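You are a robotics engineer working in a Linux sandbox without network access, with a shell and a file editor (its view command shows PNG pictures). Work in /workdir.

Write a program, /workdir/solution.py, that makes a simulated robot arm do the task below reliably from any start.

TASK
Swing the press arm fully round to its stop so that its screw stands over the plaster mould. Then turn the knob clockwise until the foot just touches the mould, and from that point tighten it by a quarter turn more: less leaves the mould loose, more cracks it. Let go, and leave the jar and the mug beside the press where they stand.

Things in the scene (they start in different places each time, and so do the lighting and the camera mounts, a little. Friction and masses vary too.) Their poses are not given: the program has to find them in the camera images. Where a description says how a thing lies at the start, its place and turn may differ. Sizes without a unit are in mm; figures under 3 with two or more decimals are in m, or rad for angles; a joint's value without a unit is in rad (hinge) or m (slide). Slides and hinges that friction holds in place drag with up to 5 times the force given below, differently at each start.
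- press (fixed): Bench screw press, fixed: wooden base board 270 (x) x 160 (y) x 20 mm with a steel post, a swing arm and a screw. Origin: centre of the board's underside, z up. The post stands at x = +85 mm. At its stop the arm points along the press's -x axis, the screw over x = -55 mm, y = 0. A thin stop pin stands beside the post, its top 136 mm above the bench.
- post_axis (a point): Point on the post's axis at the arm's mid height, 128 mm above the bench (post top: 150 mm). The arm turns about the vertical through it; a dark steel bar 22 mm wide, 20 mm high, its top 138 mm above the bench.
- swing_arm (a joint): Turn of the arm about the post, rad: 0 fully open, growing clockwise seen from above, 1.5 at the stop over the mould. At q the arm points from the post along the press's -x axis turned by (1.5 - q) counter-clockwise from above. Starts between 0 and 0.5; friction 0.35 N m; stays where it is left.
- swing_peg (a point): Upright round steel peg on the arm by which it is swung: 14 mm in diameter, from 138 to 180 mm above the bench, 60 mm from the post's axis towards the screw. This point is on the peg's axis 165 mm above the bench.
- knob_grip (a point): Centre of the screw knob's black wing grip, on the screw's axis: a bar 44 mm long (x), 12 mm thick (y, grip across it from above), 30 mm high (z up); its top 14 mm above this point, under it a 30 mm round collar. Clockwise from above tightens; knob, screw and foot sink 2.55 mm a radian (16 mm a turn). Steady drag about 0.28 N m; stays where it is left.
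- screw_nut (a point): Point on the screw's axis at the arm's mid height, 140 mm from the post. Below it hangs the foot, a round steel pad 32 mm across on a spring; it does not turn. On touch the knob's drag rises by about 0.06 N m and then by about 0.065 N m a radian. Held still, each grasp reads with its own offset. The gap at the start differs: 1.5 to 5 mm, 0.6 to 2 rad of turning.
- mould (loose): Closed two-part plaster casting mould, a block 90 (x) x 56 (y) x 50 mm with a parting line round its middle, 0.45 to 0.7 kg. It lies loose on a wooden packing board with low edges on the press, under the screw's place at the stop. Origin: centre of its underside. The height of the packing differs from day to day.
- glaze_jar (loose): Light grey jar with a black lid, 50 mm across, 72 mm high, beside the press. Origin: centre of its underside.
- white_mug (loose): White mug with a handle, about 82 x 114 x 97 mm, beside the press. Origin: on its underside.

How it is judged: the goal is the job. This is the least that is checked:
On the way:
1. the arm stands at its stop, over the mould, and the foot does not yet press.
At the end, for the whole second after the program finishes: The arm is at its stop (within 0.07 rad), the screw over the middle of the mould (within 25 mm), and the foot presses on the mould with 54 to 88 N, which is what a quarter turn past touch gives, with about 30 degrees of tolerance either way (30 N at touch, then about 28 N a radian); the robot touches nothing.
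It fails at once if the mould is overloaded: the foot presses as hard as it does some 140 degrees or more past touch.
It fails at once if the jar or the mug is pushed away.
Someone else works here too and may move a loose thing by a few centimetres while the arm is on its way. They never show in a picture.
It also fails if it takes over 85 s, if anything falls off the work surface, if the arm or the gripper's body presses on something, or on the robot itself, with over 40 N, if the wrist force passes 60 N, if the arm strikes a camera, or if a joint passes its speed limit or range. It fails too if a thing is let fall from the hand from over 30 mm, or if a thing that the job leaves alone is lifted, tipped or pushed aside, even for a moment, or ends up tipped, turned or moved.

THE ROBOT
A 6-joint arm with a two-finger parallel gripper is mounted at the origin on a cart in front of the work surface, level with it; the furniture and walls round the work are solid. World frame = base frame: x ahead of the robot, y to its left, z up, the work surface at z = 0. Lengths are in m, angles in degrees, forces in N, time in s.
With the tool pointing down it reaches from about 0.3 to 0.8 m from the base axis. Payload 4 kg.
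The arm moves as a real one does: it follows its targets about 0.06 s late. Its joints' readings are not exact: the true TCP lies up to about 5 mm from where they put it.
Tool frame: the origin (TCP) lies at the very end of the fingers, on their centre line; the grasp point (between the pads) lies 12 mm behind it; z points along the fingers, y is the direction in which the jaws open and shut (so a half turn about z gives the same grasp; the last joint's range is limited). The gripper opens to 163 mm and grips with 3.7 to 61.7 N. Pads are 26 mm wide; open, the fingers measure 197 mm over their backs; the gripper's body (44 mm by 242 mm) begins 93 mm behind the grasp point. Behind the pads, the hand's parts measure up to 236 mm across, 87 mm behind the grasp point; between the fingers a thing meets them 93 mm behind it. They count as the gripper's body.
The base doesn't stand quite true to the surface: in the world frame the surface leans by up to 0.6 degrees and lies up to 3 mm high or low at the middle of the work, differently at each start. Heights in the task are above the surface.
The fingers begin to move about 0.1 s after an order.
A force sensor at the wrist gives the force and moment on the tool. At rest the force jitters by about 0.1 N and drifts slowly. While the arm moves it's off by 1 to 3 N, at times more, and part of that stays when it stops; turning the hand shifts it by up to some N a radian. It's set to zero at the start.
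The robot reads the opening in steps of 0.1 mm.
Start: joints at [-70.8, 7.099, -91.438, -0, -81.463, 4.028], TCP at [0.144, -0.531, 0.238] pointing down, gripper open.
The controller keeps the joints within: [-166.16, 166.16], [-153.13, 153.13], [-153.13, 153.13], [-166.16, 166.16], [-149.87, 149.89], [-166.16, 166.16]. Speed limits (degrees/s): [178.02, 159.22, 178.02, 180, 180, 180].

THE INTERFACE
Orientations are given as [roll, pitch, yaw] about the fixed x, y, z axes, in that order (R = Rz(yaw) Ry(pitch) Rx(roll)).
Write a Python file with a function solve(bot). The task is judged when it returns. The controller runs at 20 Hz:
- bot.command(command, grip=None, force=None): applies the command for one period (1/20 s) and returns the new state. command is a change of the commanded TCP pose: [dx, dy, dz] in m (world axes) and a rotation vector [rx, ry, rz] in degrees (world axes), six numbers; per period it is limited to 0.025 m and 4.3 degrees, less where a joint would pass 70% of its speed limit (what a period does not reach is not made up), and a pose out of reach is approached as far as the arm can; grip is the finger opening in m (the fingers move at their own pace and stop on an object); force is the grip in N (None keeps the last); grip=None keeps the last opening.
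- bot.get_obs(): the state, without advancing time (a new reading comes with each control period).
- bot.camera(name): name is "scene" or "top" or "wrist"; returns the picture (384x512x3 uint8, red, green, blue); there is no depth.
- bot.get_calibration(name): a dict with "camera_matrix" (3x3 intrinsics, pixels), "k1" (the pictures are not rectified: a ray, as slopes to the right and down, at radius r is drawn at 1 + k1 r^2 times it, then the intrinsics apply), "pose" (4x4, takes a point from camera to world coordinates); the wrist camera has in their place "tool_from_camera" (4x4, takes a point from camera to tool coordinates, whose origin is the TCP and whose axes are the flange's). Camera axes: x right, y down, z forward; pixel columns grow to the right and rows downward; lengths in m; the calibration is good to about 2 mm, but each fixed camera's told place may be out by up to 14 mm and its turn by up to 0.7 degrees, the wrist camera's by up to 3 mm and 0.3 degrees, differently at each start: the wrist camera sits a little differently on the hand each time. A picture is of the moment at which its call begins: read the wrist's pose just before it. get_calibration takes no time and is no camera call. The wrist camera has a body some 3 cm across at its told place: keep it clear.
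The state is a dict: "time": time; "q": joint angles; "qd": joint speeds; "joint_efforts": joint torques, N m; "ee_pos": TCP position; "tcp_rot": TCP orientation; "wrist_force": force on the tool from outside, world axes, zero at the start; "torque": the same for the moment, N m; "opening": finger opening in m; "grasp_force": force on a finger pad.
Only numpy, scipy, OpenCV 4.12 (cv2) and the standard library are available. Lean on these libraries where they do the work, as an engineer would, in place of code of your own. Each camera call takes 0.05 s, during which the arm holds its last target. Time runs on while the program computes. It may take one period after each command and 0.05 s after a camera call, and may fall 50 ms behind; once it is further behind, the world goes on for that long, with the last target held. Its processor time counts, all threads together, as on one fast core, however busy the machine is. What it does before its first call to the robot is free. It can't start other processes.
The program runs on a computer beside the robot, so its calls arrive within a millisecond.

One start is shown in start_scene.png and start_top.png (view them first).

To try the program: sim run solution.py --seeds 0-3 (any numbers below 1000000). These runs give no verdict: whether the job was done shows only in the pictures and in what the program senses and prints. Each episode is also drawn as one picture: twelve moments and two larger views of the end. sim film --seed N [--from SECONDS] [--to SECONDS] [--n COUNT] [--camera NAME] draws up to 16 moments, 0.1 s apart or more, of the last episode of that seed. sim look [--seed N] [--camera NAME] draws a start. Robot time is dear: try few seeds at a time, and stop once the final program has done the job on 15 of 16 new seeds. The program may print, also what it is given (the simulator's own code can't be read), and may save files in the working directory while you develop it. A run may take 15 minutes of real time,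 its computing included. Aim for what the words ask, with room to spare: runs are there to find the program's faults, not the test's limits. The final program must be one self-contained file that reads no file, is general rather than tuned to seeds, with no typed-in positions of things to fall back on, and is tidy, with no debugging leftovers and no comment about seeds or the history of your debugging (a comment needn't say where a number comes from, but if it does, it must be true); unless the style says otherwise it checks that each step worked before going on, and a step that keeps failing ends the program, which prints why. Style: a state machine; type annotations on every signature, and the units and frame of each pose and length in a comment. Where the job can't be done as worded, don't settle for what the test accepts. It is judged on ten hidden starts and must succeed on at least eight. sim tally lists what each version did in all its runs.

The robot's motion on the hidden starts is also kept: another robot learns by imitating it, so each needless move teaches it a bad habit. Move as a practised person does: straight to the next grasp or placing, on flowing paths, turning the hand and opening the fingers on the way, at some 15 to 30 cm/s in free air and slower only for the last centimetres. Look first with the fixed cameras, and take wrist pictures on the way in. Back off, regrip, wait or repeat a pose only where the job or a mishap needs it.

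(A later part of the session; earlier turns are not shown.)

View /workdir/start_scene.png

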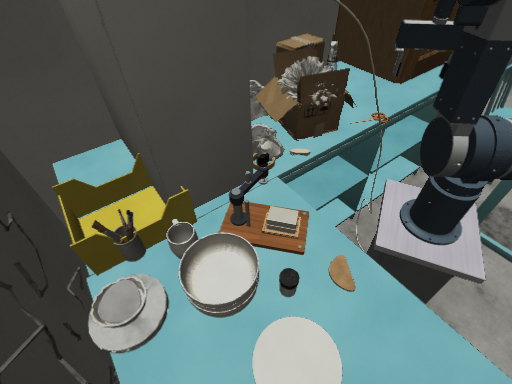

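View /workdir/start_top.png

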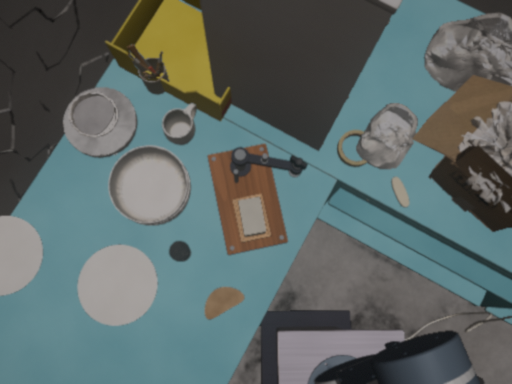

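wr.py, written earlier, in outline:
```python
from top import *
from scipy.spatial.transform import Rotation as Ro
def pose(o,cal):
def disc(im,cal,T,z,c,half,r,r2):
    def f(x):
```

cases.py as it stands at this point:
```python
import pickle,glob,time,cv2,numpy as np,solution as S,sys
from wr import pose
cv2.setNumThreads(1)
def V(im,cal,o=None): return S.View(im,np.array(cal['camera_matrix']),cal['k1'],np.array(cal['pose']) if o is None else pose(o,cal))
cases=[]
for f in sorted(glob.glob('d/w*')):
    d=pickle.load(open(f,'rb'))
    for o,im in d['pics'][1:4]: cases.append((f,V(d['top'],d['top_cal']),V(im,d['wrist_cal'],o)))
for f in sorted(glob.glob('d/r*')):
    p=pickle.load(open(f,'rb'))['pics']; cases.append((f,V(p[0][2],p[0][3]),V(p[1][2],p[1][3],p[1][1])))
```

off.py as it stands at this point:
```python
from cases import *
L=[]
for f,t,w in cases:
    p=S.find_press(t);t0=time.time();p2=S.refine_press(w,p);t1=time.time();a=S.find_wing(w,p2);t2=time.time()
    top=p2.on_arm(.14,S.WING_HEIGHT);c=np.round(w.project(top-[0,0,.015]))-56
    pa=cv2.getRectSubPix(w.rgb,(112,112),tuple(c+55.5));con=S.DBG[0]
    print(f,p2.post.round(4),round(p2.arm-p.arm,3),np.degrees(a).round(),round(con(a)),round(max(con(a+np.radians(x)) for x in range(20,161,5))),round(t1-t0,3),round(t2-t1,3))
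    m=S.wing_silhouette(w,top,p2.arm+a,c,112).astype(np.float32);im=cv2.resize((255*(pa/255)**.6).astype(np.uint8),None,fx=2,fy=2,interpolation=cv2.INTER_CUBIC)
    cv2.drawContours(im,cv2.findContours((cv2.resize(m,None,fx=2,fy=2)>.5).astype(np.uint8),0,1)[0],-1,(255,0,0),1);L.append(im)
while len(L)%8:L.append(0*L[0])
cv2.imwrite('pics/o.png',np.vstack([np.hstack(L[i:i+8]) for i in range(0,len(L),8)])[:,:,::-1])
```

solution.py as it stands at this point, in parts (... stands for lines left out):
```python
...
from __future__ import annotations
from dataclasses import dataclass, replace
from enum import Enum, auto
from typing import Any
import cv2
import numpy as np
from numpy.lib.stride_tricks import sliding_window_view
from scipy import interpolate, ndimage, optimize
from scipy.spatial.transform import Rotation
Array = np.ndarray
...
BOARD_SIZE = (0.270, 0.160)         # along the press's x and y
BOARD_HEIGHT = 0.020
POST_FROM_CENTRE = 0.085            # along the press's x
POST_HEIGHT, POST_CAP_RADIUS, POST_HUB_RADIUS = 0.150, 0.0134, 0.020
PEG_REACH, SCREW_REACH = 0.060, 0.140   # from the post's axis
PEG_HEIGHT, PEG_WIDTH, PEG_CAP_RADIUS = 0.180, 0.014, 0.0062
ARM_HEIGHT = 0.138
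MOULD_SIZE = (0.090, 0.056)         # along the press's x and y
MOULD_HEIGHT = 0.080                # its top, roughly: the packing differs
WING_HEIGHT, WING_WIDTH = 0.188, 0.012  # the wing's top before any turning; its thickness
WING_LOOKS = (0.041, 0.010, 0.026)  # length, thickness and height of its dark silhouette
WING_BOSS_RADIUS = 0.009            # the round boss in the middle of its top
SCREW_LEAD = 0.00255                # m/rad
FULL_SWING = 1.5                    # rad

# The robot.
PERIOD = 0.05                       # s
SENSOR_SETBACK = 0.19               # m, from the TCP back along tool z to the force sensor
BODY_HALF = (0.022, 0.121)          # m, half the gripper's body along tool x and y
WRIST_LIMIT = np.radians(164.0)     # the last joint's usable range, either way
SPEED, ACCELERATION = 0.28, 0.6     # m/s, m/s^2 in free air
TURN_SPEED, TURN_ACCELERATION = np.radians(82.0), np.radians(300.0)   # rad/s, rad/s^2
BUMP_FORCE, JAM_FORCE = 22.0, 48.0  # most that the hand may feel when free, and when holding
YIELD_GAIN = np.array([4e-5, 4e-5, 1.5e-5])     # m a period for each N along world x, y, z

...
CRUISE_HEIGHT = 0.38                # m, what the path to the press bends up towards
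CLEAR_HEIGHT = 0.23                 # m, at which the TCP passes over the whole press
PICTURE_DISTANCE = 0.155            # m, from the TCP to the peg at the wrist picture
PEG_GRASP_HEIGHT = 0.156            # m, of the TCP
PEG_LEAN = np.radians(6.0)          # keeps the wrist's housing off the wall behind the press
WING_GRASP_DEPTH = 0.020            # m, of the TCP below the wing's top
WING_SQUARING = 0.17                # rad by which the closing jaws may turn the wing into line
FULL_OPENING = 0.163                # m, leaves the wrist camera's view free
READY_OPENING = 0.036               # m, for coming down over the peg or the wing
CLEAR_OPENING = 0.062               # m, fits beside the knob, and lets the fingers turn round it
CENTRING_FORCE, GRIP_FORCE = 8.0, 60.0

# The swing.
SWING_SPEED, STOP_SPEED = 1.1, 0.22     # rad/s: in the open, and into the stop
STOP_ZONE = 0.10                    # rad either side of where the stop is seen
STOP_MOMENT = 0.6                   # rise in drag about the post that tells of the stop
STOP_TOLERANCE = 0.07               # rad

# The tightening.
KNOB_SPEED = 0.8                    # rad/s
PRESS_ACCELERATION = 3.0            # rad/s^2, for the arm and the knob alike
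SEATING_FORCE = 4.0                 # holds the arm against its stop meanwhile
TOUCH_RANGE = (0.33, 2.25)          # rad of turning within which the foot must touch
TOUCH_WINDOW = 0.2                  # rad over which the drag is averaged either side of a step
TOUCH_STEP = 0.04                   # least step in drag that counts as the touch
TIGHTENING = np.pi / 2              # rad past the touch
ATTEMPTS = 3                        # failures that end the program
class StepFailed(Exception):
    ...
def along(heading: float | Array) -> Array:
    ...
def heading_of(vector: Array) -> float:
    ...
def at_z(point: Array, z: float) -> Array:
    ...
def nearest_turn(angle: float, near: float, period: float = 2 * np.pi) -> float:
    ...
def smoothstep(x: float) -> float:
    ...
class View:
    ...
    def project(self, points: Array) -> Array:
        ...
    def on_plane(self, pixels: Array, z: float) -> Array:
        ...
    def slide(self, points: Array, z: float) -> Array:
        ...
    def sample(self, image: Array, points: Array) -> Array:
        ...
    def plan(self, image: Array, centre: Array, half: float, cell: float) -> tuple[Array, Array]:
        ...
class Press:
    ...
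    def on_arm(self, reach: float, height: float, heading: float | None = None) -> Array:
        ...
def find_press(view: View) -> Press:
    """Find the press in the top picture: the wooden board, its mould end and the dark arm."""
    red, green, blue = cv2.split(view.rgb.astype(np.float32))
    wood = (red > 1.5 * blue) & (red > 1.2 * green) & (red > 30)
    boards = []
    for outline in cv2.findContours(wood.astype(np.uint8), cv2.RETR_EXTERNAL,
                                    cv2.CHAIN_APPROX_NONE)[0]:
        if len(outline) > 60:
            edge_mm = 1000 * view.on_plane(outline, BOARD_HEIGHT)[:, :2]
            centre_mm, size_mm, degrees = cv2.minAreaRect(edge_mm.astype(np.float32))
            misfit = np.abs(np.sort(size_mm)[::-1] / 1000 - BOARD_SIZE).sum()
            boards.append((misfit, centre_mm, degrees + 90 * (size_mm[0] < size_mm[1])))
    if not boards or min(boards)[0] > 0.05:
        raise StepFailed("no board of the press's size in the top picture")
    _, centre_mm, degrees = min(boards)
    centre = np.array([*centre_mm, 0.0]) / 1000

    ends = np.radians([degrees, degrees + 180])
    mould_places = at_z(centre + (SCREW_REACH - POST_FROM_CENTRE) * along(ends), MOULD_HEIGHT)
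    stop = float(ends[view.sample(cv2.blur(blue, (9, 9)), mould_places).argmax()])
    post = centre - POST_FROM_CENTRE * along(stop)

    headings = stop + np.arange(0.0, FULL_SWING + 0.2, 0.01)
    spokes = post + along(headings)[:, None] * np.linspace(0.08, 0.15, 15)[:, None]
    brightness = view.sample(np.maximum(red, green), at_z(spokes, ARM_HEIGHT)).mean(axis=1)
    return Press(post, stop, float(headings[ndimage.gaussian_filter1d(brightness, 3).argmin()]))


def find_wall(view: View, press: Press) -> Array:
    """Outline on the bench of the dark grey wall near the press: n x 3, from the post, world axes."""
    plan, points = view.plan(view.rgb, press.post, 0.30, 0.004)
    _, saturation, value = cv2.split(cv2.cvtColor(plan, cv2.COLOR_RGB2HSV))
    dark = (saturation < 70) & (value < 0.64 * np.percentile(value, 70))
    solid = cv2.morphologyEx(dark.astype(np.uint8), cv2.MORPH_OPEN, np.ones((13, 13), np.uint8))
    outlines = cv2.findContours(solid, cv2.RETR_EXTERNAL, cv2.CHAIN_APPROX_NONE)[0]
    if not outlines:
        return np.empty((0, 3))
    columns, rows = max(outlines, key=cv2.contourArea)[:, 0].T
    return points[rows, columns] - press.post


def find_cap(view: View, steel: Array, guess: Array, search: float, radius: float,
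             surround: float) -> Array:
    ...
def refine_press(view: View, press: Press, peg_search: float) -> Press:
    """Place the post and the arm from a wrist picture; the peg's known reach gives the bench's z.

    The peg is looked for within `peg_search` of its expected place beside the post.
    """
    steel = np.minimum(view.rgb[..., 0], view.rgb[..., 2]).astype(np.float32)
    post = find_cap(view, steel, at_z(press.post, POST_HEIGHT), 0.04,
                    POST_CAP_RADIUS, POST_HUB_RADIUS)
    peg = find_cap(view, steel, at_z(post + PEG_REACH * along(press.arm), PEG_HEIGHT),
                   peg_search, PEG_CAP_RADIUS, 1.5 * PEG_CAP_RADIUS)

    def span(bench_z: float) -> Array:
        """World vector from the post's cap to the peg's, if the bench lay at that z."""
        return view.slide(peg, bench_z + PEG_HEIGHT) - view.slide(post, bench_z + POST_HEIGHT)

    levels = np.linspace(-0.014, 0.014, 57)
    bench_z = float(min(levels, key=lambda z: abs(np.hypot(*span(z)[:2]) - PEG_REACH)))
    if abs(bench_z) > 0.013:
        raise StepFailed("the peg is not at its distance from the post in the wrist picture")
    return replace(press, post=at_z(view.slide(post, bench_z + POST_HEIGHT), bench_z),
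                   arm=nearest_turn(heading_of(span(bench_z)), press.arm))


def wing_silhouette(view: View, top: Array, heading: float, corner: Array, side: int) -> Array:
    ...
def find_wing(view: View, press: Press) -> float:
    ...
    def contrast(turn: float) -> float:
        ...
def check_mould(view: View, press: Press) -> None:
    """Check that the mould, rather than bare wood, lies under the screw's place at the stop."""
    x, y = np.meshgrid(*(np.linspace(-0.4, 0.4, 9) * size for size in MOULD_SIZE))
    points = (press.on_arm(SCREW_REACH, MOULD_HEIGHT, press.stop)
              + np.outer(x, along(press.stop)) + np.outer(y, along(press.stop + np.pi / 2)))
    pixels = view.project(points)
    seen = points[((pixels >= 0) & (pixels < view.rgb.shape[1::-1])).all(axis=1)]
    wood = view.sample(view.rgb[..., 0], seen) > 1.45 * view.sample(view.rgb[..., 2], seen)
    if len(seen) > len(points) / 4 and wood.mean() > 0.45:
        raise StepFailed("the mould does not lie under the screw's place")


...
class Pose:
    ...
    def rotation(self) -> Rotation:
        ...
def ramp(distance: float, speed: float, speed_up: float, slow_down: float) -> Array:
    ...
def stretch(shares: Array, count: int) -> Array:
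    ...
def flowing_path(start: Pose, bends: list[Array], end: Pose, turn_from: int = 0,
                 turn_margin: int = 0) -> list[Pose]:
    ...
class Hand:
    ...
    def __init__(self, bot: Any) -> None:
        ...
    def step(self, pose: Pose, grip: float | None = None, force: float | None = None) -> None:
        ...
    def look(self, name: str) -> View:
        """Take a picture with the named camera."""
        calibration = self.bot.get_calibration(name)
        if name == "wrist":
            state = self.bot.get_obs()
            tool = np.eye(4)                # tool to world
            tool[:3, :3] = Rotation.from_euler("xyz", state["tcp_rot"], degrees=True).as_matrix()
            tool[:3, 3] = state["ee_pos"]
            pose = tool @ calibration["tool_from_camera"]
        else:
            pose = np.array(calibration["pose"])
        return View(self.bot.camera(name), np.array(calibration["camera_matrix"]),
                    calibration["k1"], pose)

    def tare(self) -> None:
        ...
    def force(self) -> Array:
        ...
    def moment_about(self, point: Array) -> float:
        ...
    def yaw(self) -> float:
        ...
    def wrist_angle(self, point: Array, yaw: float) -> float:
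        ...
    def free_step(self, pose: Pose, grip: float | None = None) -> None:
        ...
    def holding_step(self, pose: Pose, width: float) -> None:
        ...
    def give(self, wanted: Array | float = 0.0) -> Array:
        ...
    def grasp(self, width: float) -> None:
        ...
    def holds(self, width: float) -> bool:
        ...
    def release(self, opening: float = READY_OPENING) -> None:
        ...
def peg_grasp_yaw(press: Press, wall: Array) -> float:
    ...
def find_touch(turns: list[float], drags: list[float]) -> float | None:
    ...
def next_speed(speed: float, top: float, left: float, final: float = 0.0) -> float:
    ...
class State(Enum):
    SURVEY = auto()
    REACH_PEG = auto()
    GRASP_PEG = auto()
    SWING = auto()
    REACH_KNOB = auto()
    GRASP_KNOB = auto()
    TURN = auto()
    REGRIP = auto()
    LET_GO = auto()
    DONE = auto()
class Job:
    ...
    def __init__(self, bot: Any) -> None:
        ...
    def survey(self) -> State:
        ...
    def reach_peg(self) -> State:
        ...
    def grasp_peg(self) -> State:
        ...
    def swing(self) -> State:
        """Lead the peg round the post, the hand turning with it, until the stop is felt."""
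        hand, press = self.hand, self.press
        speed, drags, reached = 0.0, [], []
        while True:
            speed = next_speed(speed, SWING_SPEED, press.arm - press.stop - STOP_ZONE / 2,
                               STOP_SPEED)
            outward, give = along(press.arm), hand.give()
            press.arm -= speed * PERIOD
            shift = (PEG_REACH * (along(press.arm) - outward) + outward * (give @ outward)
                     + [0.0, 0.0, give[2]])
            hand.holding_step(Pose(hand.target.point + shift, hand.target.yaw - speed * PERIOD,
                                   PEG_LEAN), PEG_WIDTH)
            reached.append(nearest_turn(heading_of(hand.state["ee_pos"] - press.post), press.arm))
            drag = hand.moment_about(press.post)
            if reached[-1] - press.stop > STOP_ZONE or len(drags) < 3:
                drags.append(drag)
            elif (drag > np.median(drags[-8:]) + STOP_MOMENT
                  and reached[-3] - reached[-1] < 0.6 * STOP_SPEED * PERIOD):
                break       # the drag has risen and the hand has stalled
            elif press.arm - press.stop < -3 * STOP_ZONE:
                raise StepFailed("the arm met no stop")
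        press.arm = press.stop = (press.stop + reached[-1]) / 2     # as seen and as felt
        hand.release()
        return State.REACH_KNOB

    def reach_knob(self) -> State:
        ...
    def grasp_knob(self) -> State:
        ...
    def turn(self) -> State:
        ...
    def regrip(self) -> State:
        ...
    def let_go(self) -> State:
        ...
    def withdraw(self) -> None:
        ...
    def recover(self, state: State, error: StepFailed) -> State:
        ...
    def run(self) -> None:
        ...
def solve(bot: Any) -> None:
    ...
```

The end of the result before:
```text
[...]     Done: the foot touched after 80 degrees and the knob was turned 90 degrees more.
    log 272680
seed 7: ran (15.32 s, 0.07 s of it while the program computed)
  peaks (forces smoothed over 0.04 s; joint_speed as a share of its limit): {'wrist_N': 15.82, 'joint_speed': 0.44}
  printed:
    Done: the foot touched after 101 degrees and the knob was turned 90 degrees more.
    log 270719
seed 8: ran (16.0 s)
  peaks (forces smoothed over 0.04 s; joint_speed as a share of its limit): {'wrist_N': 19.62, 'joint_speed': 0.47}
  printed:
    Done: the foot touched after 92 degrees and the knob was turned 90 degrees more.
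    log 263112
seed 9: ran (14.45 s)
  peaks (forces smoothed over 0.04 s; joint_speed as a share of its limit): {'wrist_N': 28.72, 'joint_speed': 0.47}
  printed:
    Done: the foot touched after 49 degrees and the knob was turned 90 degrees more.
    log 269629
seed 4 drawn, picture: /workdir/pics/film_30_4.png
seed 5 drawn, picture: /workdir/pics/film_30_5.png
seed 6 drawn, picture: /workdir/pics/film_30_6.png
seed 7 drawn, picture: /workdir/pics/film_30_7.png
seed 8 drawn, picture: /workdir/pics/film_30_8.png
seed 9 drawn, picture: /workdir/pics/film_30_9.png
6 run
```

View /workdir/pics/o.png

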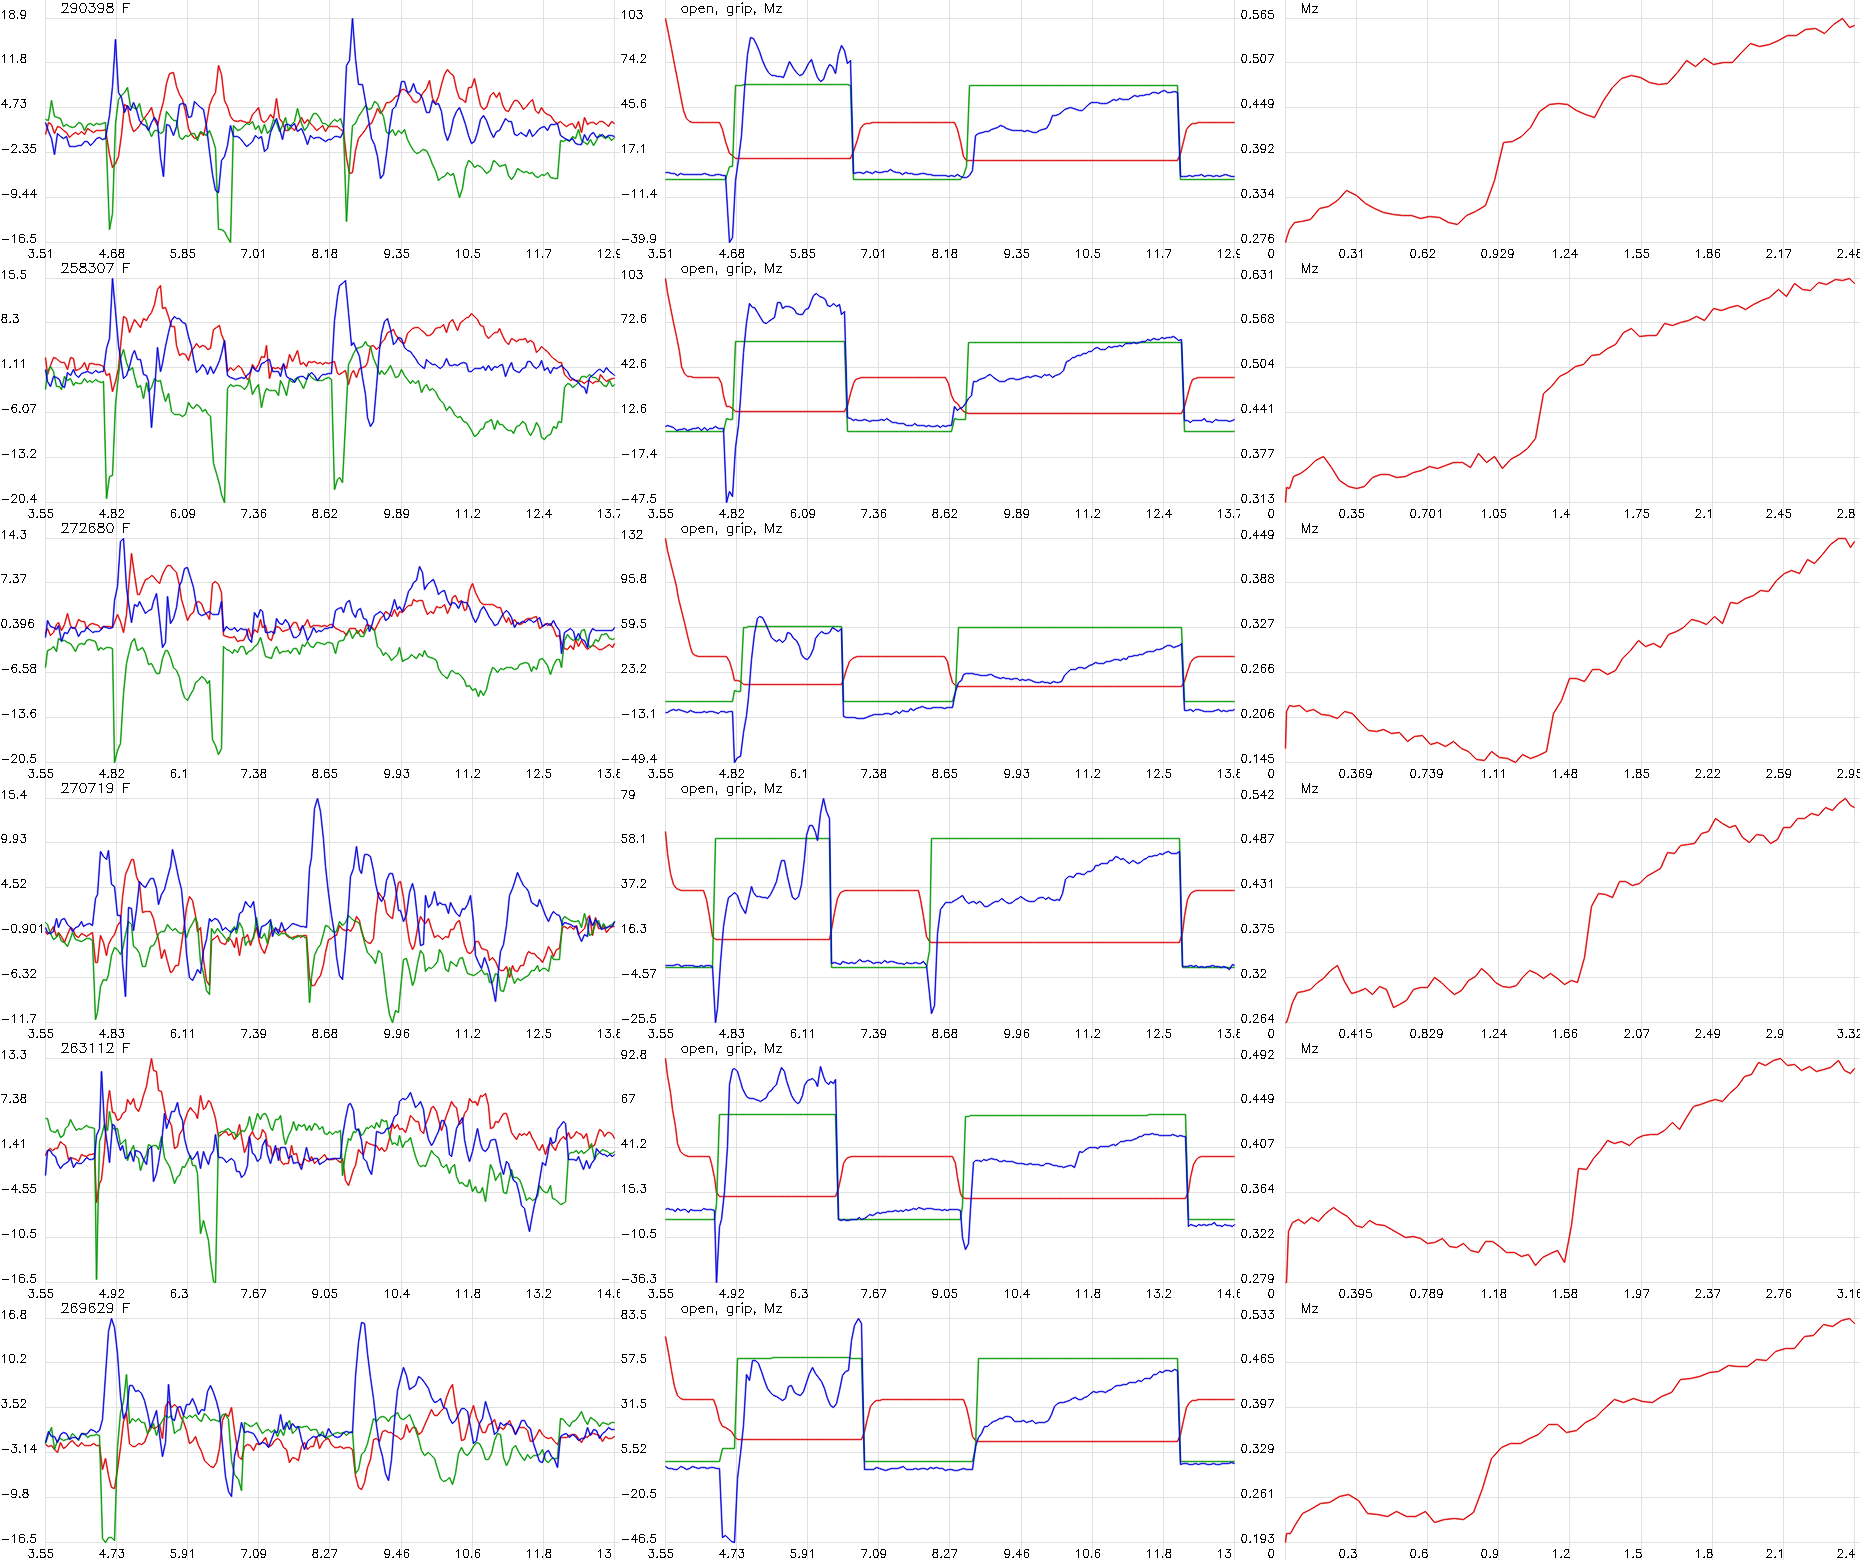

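```bash
cd /workdir; cat > an.py <<'E'
import sys,pickle,numpy as np,cv2,solution as S
from wr import pose
def V(im,cal,o=None): return S.View(im,np.array(cal['camera_matrix']),cal['k1'],np.array(cal['pose']) if o is None else pose(o,cal))
I=[]
for k in sys.argv[1:]:
    d=pickle.load(open(f'd/r{k}.pkl','rb'));p=d['pics'];L=d['log']
    w=V(p[1][2],p[1][3],p[1][1]);t=V(p[0][2],p[0][3]);p0=S.find_press(t);pr=S.refine_press(w,p0,.006)
    wall=S.find_wall(t,p0)
    sel=lambda n:[l for l in L if n in l[3]]
    g=sel('grasp_peg');sw=[l for l in sel('swing') if 'release' not in l[3]];gk=sel('grasp_knob');tu=sel('turn')
    if not tu: print(k,'no turn');continue
    y=np.radians(g[0][2]['tcp_rot'][2]);j=S.along(y+np.pi/2);peg=pr.on_arm(.06,.156)
    yk=np.radians(gk[0][2]['tcp_rot'][2])
    rel=lambda l:np.round(S.nearest_turn(S.heading_of(l[2]['ee_pos']-pr.post),pr.stop)-pr.stop,3)
    cl=1
    for l in L:
        o=l[2];yy=np.radians(o['tcp_rot'][2]);r=wall+pr.post-o['ee_pos']
        cl=min(cl,np.hypot(np.maximum(abs(r@S.along(yy))-.022,0),np.maximum(abs(r@S.along(yy+np.pi/2))-.121,0)).min())
    op=[l[2]['opening'] for l in L if l[2]['ee_pos'][2]<.195][0]
    T=np.array([l[2]['ee_pos'] for l in tu])
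    print(k,'yaw',round(np.degrees(p0.stop))-180,'q0',round(1.5-p0.arm+p0.stop,2),'wing',round(np.degrees(S.find_wing(w,pr))),'z',pr.post[2].round(4),'pegerr %.1f %.1f'%(1000*(g[0][2]['ee_pos']-peg)@j,1000*(sw[0][2]['ee_pos']-peg)@j),'knoberr %.1f'%(1000*(tu[3][2]['ee_pos']-gk[1][2]['ee_pos'])@S.along(yk+np.pi/2)),'orbit',(np.ptp(T,axis=0)*1000).round(1),'stall',rel(sw[-1]),'knob',rel(tu[3]),rel(tu[-1]),'q6',round(tu[0][2]['q'][5]),round(tu[-1][2]['q'][5]),'wall %.0f'%(cl*1000),'op %.0f'%(op*1000))
    I.append(p[-1][2])
while len(I)%4:I.append(0*I[0])
cv2.imwrite('pics/o3.png',np.vstack([np.hstack(I[i:i+4]) for i in range(0,len(I),4)])[:,:,::-1])
E
python3 an.py $(grep -oP 'log \K\d+' out.txt) 269350 271919
```

View /workdir/pics/o3.png

View /workdir/pics/o2.png

```text
290398 yaw 6 q0 0.2 wing -26 z -0.004 pegerr 0.0 2.0 knoberr 1.7 orbit [3.9 1.6 5.8] stall 0.044 knob 0.025 0.03 q6 -131 10 wall 46 op 39
258307 yaw 14 q0 0.4 wing -10 z -0.002 pegerr 0.6 2.6 knoberr 5.4 orbit [9.1 5.4 6.7] stall 0.01 knob 0.034 0.036 q6 -149 11 wall 83 op 37
272680 yaw 27 q0 0.46 wing -10 z 0.0005 pegerr 0.4 2.3 knoberr 0.5 orbit [2.6 2.  7.1] stall 0.037 knob 0.013 0.015 q6 -161 8 wall 72 op 37
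270719 yaw -21 q0 0.13 wing -14 z 0.0015 pegerr 0.8 0.6 knoberr 0.9 orbit [4.3 4.2 7.9] stall -0.026 knob -0.007 0.004 q6 -111 79 wall 53 op 39
263112 yaw 12 q0 0.07 wing -4 z -0.003 pegerr 0.5 1.6 knoberr 0.6 orbit [0.7 0.4 7.6] stall 0.03 knob 0.018 0.018 q6 -158 23 wall 45 op 39
269629 yaw -2 q0 -0.01 wing -28 z -0.0035 pegerr -0.0 4.2 knoberr 0.8 orbit [3.4 1.7 5.5] stall 0.078 knob 0.033 0.038 q6 -112 25 wall 100 op 37
269350 yaw -9 q0 0.2 wing -24 z -0.002 pegerr 0.4 2.4 knoberr 0.0 orbit [2.5 2.  7.4] stall 0.071 knob 0.032 0.024 q6 -111 65 wall 83 op 73
271919 yaw 3 q0 0.21 wing -20 z -0.003 pegerr 0.5 1.0 knoberr 1.1 orbit [2.8 1.5 6.9] stall 0.004 knob 0.009 0.013 q6 -134 31 wall 80 op 63
```

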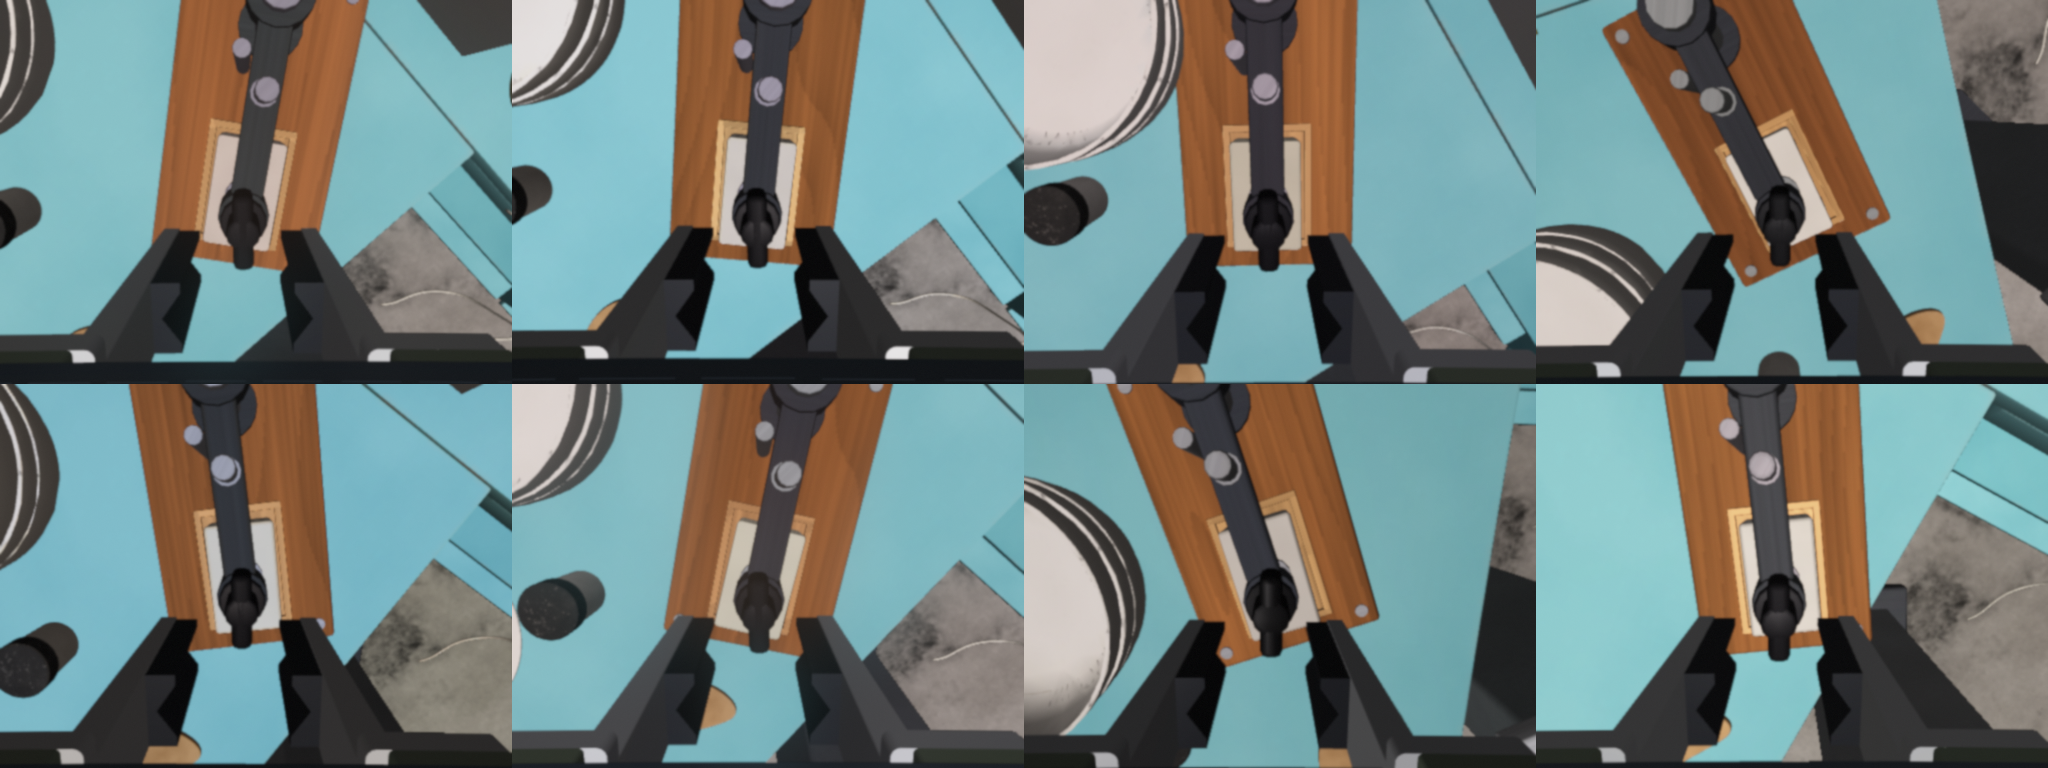

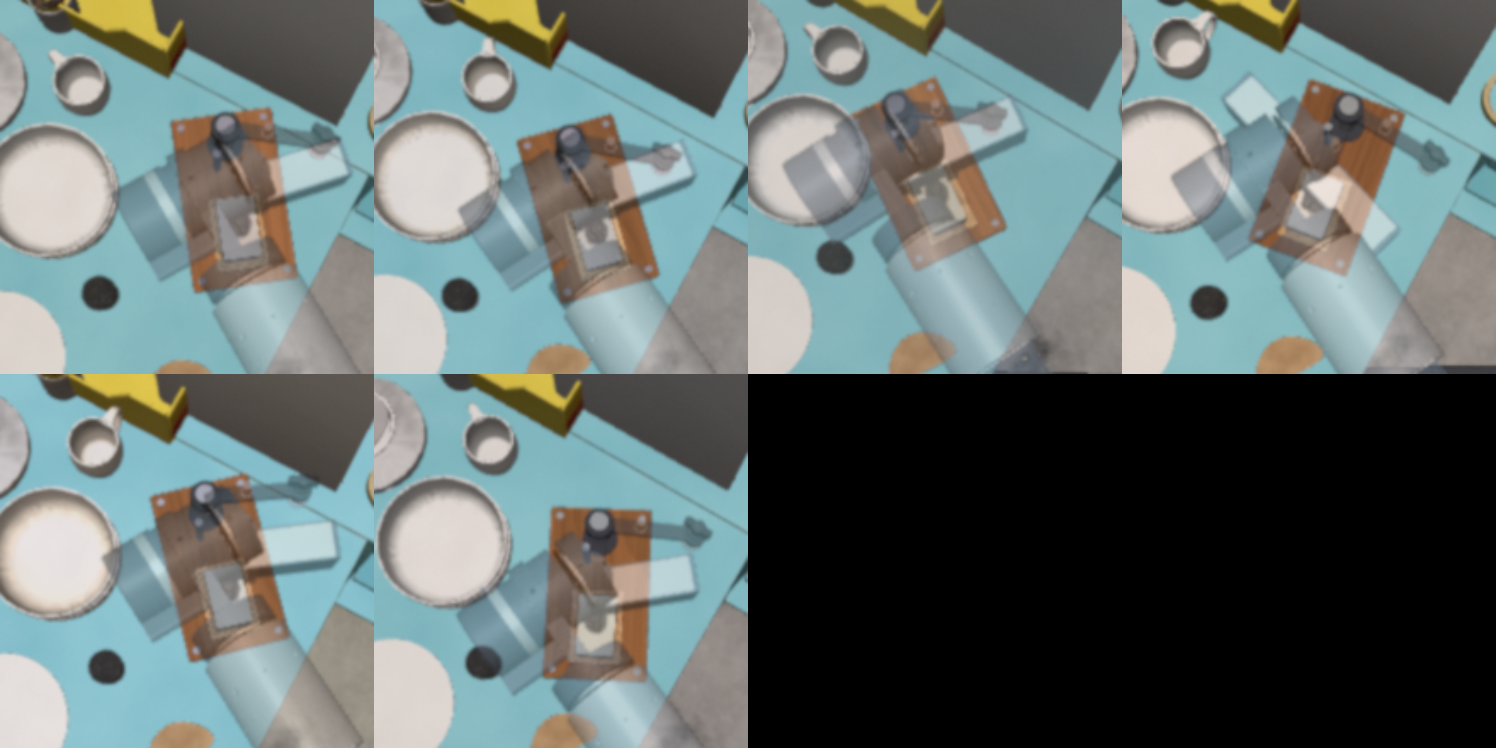

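```bash
cd /workdir; cat > fm.py <<'E'
import pickle,numpy as np,cv2,solution as S
err={290398:2.0,258307:2.6,272680:2.3,270719:.6,263112:1.6,269629:4.2,269350:2.4,271919:1.0,288979:None,290308:None}
I=[]
for k,e in err.items():
    d=pickle.load(open(f'd/s{k}.pkl','rb'));cal=d['wrist_cal'];v=S.View(d['wrist'],np.array(cal['camera_matrix']),cal['k1'],np.array(cal['tool_from_camera']))
    val=d['wrist'].max(2).astype(np.float32);I.append(d['wrist'][200:320])
    ys=np.arange(-.008,.008,.0001);r=[]
    for sg in(1,-1):
        P=np.array([[[x,sg*d['obs']['opening']/2+y,0] for y in ys] for x in np.linspace(.003,.010,8)])
        pr=v.sample(val,P).mean(0); g=-sg*np.gradient(cv2.GaussianBlur(pr[None],(0,0),4)[0]); r.append(ys[g.argmax()]*1000)
    print(k,e,np.round(r,1),np.mean(r).round(1))
cv2.imwrite('pics/o.png',np.hstack([np.vstack(I[:5]),np.vstack(I[5:])])[:,:,::-1])
E
python3 fm.py
```

```text
290398 2.0 [ 3.6 -2.1] 0.7
258307 2.6 [ 3.7 -2.9] 0.4
272680 2.3 [ 2.9 -0.2] 1.3
270719 0.6 [ 0.7 -1.1] -0.2
263112 1.6 [ 0.5 -1.1] -0.3
269629 4.2 [2.7 1.1] 1.9
269350 2.4 [1.4 1. ] 1.2
271919 1.0 [ 1.8 -0.7] 0.5
288979 None [2.1 0.4] 1.2
290308 None [-0.9 -2.2] -1.6
```

```bash
cd /workdir; cat > ed5.py <<'E'
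s=open('solution.py').read()
def sub(a,b):
    global s
    assert a in s,a; s=s.replace(a,b)
sub("""STOP_ZONE = 0.10                    # rad either side of where the stop is seen
""","""STOP_CREEP = 0.05                   # rad before the stop from which the swing is slow
STOP_ZONE = 0.16                    # rad either side of the stop as seen, where it may be felt
""")
sub("""press.arm - press.stop - STOP_ZONE / 2,
                               STOP_SPEED)""","press.arm - press.stop - STOP_CREEP, STOP_SPEED)")
sub("-3 * STOP_ZONE","-2 * STOP_ZONE")
sub("        press.arm = press.stop = (press.stop + reached[-1]) / 2     # as seen and as felt\n","        press.arm = press.stop\n")
sub("BODY_HALF = (","CAMERA_TRIM = (0.0, -0.002, 0.0)    # m, tool frame: added to the wrist camera's told place\nBODY_HALF = (")
sub("""tool[:3, 3] = state["ee_pos"]""","""tool[:3, 3] = state["ee_pos"] + tool[:3, :3] @ CAMERA_TRIM""")
sub("""    wood = (red > 1.5 * blue) & (red > 1.2 * green) & (red > 30)
    boards = []
    for outline in cv2.findContours(wood.astype(np.uint8), cv2.RETR_EXTERNAL,
                                    cv2.CHAIN_APPROX_NONE)[0]:
""","""    outlines = []
    for redness in (1.15, 1.3, 1.45):   # the stricter ones part the board from paler wood
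        wood = (red > 1.3 * blue) & (red > redness * green) & (red > 30)
        outlines += cv2.findContours(wood.astype(np.uint8), cv2.RETR_EXTERNAL,
                                     cv2.CHAIN_APPROX_NONE)[0]
    boards = []
    for outline in outlines:
""")
open('solution.py','w').write(s)
E
python3 ed5.py; cat > st.py <<'E'
from cases import *
import time
def mods(im):
    f=im.astype(float);yield 'dim',f*.6;yield 'bright',f*1.4;yield 'haze',f*.9+35;yield 'warm',f*[1.12,1,.88];yield 'cold',f*[.88,1,1.12]
from dataclasses import replace
u8=lambda m:m.clip(0,255).astype(np.uint8)
W={}
for f in sorted(glob.glob('d/s*')):
    d=pickle.load(open(f,'rb'));t=V(d['top'],d['top_cal']);t0=time.time();p=S.find_press(t);wl=S.find_wall(t,p);dt=time.time()-t0;y=S.peg_grasp_yaw(p,wl)
    dist=lambda p,wl:round(1000*np.linalg.norm(wl-.06*S.along(p.arm),axis=1).min()) if len(wl) else None
    o=[]
    for n,m in mods(t.rgb):
        v=replace(t,rgb=u8(m))
        try:q=S.find_press(v);o.append(f'{n} {1000*np.linalg.norm(q.post-p.post):.0f}/{q.stop-p.stop:.2f}/{q.arm-p.arm:.2f}/{dist(q,S.find_wall(v,q))}')
        except S.StepFailed as e:o.append(n+' FAIL')
    print(f[3:9],round(np.degrees(p.stop)-180,1),dist(p,wl),round(np.degrees(y)),round(dt,3),*o)
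for f,t,w in cases:
    p0=S.find_press(t);p=S.refine_press(w,p0,.006);a=S.find_wing(w,p);o=[]
    for n,m in mods(w.rgb):
        v=replace(w,rgb=u8(m))
        try:q=S.refine_press(v,p0,.006);b=S.find_wing(v,q);S.check_mould(v,q);o.append(f'{n} {1000*np.linalg.norm(q.post-p.post):.1f}/{np.degrees(a-b):.0f}')
        except S.StepFailed as e:o.append(n+' FAIL '+str(e))
    print(f,*o)
E
python3 st.py
```

```text
250442 -2.3 195 179 0.038 dim 0/0.00/0.00/195 bright 0/0.00/0.00/195 haze 0/0.00/0.00/196 warm 0/-0.00/-0.00/None cold 0/0.00/0.00/197
250833 -9.9 99 172 0.014 dim 0/-0.00/-0.00/99 bright 0/0.00/0.00/99 haze 0/-0.00/-0.00/100 warm 0/-0.00/0.01/150 cold 0/-0.00/0.01/100
258307 14.3 149 176 0.009 dim 0/0.00/0.00/148 bright 0/0.00/0.00/149 haze 0/0.00/0.00/151 warm 0/0.00/0.00/None cold 0/-0.00/-0.00/152
263112 12.3 103 167 0.015 dim 0/-0.00/-0.00/102 bright 0/0.00/0.00/103 haze 0/-0.00/-0.00/103 warm 0/-0.00/0.01/None cold 0/-0.00/0.01/105
269350 -9.2 151 176 0.011 dim 0/-0.00/-0.00/151 bright 0/-0.00/-0.00/151 haze 0/-0.00/-0.00/152 warm 0/0.00/0.00/None cold 0/-0.00/-0.00/153
269629 -1.9 152 174 0.011 dim 0/0.00/0.00/152 bright 0/0.00/0.00/152 haze 0/-0.00/-0.00/154 warm 0/0.00/0.00/196 cold 0/-0.00/-0.00/155
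270719 -20.8 116 170 0.014 dim 0/0.00/-0.01/117 bright 0/0.00/0.00/116 haze 0/0.00/-0.01/118 warm 0/0.00/0.00/264 cold 0/0.00/0.00/118
271919 3.1 129 168 0.012 dim 0/0.00/0.00/129 bright 0/0.00/0.00/129 haze 1/-0.00/-0.00/131 warm 0/0.00/0.00/172 cold 0/-0.00/-0.00/131
272680 26.7 152 180 0.009 dim 0/0.00/0.00/152 bright 0/0.00/0.00/152 haze 1/-0.00/-0.00/153 warm 0/0.00/0.00/152 cold 1/-0.00/-0.00/154
282419 -22.4 141 172 0.012 dim 0/0.00/0.00/141 bright 0/0.00/0.00/141 haze 0/0.00/0.00/141 warm 0/0.00/0.00/None cold 0/0.00/0.00/142
288979 -24.6 183 173 0.01 dim 0/-0.00/-0.00/183 bright 0/0.00/0.00/183 haze 0/-0.00/-0.00/185 warm 0/0.00/0.00/315 cold 0/-0.00/-0.00/185
290308 -6.0 109 173 0.012 dim 0/0.00/0.00/109 bright 0/0.00/0.00/109 haze 0/0.00/0.00/110 warm 0/0.00/0.01/None cold 0/0.00/0.01/109
290398 6.1 91 171 0.01 dim 0/-0.00/-0.00/91 bright 0/-0.00/-0.00/92 haze 0/-0.00/-0.00/93 warm 0/0.00/0.00/None cold 0/0.00/0.00/95
292274 -11.6 101 166 0.009 dim 0/0.00/0.00/98 bright 0/0.00/0.00/101 haze 0/0.00/0.00/102 warm 0/-0.00/0.01/97 cold 0/0.00/0.00/104
d/w269350.pkl dim 0.6/0 bright 0.0/0 haze 0.0/0 warm 2.2/0 cold 0.0/0
d/w269350.pkl dim 0.0/0 bright 0.5/2 haze 0.0/0 warm 1.1/2 cold 0.0/0
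d/w269350.pkl dim 0.0/0 bright 0.5/0 haze 0.5/0 warm 1.1/0 cold 0.0/0
d/w271919.pkl dim 0.6/0 bright 0.0/0 haze 0.6/2 warm 1.1/2 cold 0.6/2
d/w271919.pkl dim 0.0/0 bright 0.5/0 haze 0.5/0 warm 1.1/0 cold 1.1/0
d/w271919.pkl dim 0.0/0 bright 0.0/0 haze 0.0/0 warm 0.0/-12 cold 0.5/0
d/w288979.pkl dim 0.0/0 bright 0.0/0 haze 0.0/0 warm FAIL the mould does not lie under the screw's place cold 0.6/-2
d/w288979.pkl dim 0.0/0 bright 0.0/0 haze 0.0/0 warm FAIL the mould does not lie under the screw's place cold 0.6/0
d/w288979.pkl dim 0.6/0 bright 0.0/0 haze 0.0/0 warm FAIL the mould does not lie under the screw's place cold 1.7/0
d/w290308.pkl dim 0.6/0 bright 0.6/0 haze 0.6/0 warm FAIL the peg is not at its distance from the post in the wrist picture cold 0.6/0
d/w290308.pkl dim 0.6/0 bright 0.0/0 haze 0.6/0 warm FAIL the peg is not at its distance from the post in the wrist picture cold 0.0/2
d/w290308.pkl dim 0.0/0 bright 0.0/0 haze 0.0/0 warm FAIL the peg is not at its distance from the post in the wrist picture cold 0.0/0
d/r258307.pkl dim 0.0/0 bright 0.0/0 haze 0.0/0 warm 1.1/0 cold 0.6/0
d/r263112.pkl dim 0.0/0 bright 0.0/0 haze 0.0/0 warm 0.6/-2 cold 0.0/0
d/r269350.pkl dim 0.0/2 bright 0.0/2 haze 0.0/0 warm 1.7/2 cold 1.1/2
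d/r269629.pkl dim 0.0/0 bright 0.0/0 haze 0.0/0 warm 1.1/2 cold 0.5/0
d/r270719.pkl dim 0.0/0 bright 0.0/0 haze 0.0/0 warm 1.7/2 cold 0.1/0
d/r271919.pkl dim 0.0/0 bright 0.0/0 haze 0.0/0 warm 1.7/-8 cold 0.0/-2
d/r272680.pkl dim 0.6/-2 bright 0.0/0 haze 0.6/-2 warm FAIL the mould does not lie under the screw's place cold 0.6/-2
d/r290398.pkl dim 0.6/-2 bright 0.6/0 haze 0.0/0 warm FAIL the mould does not lie under the screw's place cold 0.6/0
```

```bash
cd /workdir; cat > ed6.py <<'E'
s=open('solution.py').read()
def sub(a,b):
    global s
    assert a in s,a; s=s.replace(a,b)
sub("saturation < 70","saturation < 105")
sub("> 1.45 * view.sample","> 1.7 * view.sample")
sub("""    steel = np.minimum(view.rgb[..., 0], view.rgb[..., 2]).astype(np.float32)
    post = find_cap(view, steel, at_z(press.post, POST_HEIGHT), 0.04,
                    POST_CAP_RADIUS, POST_HUB_RADIUS)
""","""    channels = cv2.split(view.rgb.astype(np.float32))
    post = find_cap(view, np.minimum(channels[0], channels[2]), at_z(press.post, POST_HEIGHT),
                    0.04, POST_CAP_RADIUS, POST_HUB_RADIUS)

    # The peg's cap has the colour of the post's, which sets it off from the bench and the board.
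    cap = post + 0.5 * POST_CAP_RADIUS * along(np.arange(6.0))
    likeness = [channel / float(view.sample(channel, cap).mean()) for channel in channels]
    steel = 100 * np.maximum(2 * np.minimum.reduce(likeness) - np.maximum.reduce(likeness), 0.4)
""")
open('solution.py','w').write(s)
E
python3 off.py > before.txt; python3 ed6.py; python3 st.py; python3 off.py | paste - before.txt | cut -c1-150
```

```text
250442 -2.3 195 179 0.025 dim 0/0.00/0.00/195 bright 0/0.00/0.00/195 haze 0/0.00/0.00/196 warm 0/-0.00/-0.00/195 cold 0/0.00/0.00/195
250833 -9.9 99 172 0.017 dim 0/-0.00/-0.00/99 bright 0/0.00/0.00/99 haze 0/-0.00/-0.00/100 warm 0/-0.00/0.01/99 cold 0/-0.00/0.01/99
258307 14.3 149 176 0.012 dim 0/0.00/0.00/148 bright 0/0.00/0.00/149 haze 0/0.00/0.00/151 warm 0/0.00/0.00/148 cold 0/-0.00/-0.00/149
263112 12.3 103 167 0.016 dim 0/-0.00/-0.00/102 bright 0/0.00/0.00/103 haze 0/-0.00/-0.00/103 warm 0/-0.00/0.01/103 cold 0/-0.00/0.01/102
269350 -9.2 151 176 0.011 dim 0/-0.00/-0.00/151 bright 0/-0.00/-0.00/151 haze 0/-0.00/-0.00/152 warm 0/0.00/0.00/151 cold 0/-0.00/-0.00/151
269629 -1.9 152 174 0.011 dim 0/0.00/0.00/152 bright 0/0.00/0.00/152 haze 0/-0.00/-0.00/154 warm 0/0.00/0.00/152 cold 0/-0.00/-0.00/152
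270719 -20.8 116 170 0.015 dim 0/0.00/-0.01/117 bright 0/0.00/0.00/116 haze 0/0.00/-0.01/118 warm 0/0.00/0.00/116 cold 0/0.00/0.00/116
271919 3.1 129 168 0.011 dim 0/0.00/0.00/129 bright 0/0.00/0.00/129 haze 1/-0.00/-0.00/131 warm 0/0.00/0.00/129 cold 0/-0.00/-0.00/129
272680 26.7 152 180 0.01 dim 0/0.00/0.00/152 bright 0/0.00/0.00/152 haze 1/-0.00/-0.00/153 warm 0/0.00/0.00/152 cold 1/-0.00/-0.00/151
282419 -22.4 141 172 0.012 dim 0/0.00/0.00/141 bright 0/0.00/0.00/141 haze 0/0.00/0.00/141 warm 0/0.00/0.00/141 cold 0/0.00/0.00/140
288979 -24.6 183 173 0.01 dim 0/-0.00/-0.00/183 bright 0/0.00/0.00/183 haze 0/-0.00/-0.00/185 warm 0/0.00/0.00/185 cold 0/-0.00/-0.00/183
290308 -6.0 109 173 0.012 dim 0/0.00/0.00/109 bright 0/0.00/0.00/109 haze 0/0.00/0.00/110 warm 0/0.00/0.01/108 cold 0/0.00/0.01/107
290398 6.1 91 171 0.011 dim 0/-0.00/-0.00/91 bright 0/-0.00/-0.00/92 haze 0/-0.00/-0.00/93 warm 0/0.00/0.00/91 cold 0/0.00/0.00/91
292274 -11.6 101 166 0.01 dim 0/0.00/0.00/98 bright 0/0.00/0.00/101 haze 0/0.00/0.00/102 warm 0/-0.00/0.01/97 cold 0/0.00/0.00/98
d/w269350.pkl dim 0.0/0 bright 0.0/0 haze 0.6/0 warm 0.1/0 cold 0.0/0
d/w269350.pkl dim 0.0/-2 bright 0.0/0 haze 0.5/-2 warm 0.0/0 cold 0.0/0
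d/w269350.pkl dim 0.0/0 bright 0.0/0 haze 0.0/0 warm 0.0/0 cold 0.0/0
d/w271919.pkl dim 0.0/0 bright 0.0/0 haze 0.6/0 warm 0.0/0 cold 0.0/0
d/w271919.pkl dim 0.6/0 bright 0.0/-2 haze 0.0/-2 warm 0.5/0 cold 0.0/0
d/w271919.pkl dim 0.0/0 bright 0.0/0 haze 0.5/2 warm 0.0/0 cold 0.0/0
d/w288979.pkl dim 0.0/-2 bright 0.0/-2 haze 0.0/0 warm 0.0/0 cold 0.0/0
d/w288979.pkl dim 0.6/0 bright 0.0/0 haze 0.0/2 warm 0.5/0 cold 0.6/0
d/w288979.pkl dim 0.0/2 bright 0.0/0 haze 0.0/0 warm 0.0/0 cold 0.0/0
d/w290308.pkl dim 0.0/0 bright 0.0/0 haze 0.0/0 warm 0.1/0 cold 0.0/0
d/w290308.pkl dim 0.0/0 bright 0.0/0 haze 0.0/0 warm 0.0/0 cold 0.0/0
d/w290308.pkl dim 0.0/0 bright 0.0/0 haze 0.0/0 warm 0.5/0 cold 0.0/0
d/r258307.pkl dim 0.0/0 bright 0.0/0 haze 0.0/0 warm 0.0/0 cold 0.0/0
d/r263112.pkl dim 0.6/-2 bright 0.6/-2 haze 0.6/-2 warm 0.5/-2 cold 0.6/-2
d/r269350.pkl dim 0.6/2 bright 0.6/2 haze 0.0/0 warm 0.5/2 cold 0.6/0
d/r269629.pkl dim 0.5/-2 bright 0.6/-2 haze 0.0/-2 warm 0.0/-2 cold 0.5/-2
d/r270719.pkl dim 0.0/0 bright 0.0/0 haze 0.0/0 warm 0.1/0 cold 0.1/0
d/r271919.pkl dim 0.0/0 bright 0.0/0 haze 0.0/0 warm 0.0/0 cold 0.0/0
d/r272680.pkl dim 0.0/0 bright 0.0/0 haze 0.0/0 warm 0.5/2 cold 0.0/0
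d/r290398.pkl dim 0.0/0 bright 0.0/0 haze 0.0/0 warm 0.0/0 cold 0.0/0
Traceback (most recent call last):
  File "/workdir/off.py", line 4, in <module>
    p=S.find_press(t);t0=time.time();p2=S.refine_press(w,p);t1=time.time();a=S.find_wing(w,p2);t2=time.time()
                                        ~~~~~~~~~~~~~~^^^^^
TypeError: refine_press() missing 1 required positional argument: 'peg_search'
Traceback (most recent call last):
  File "/workdir/off.py", line 4, in <module>
    p=S.find_press(t);t0=time.time();p2=S.refine_press(w,p);t1=time.time();a=S.find_wing(w,p2);t2=time.time()
                                        ~~~~~~~~~~~~~~^^^^^
TypeError: refine_press() missing 1 required positional argument: 'peg_search'
```

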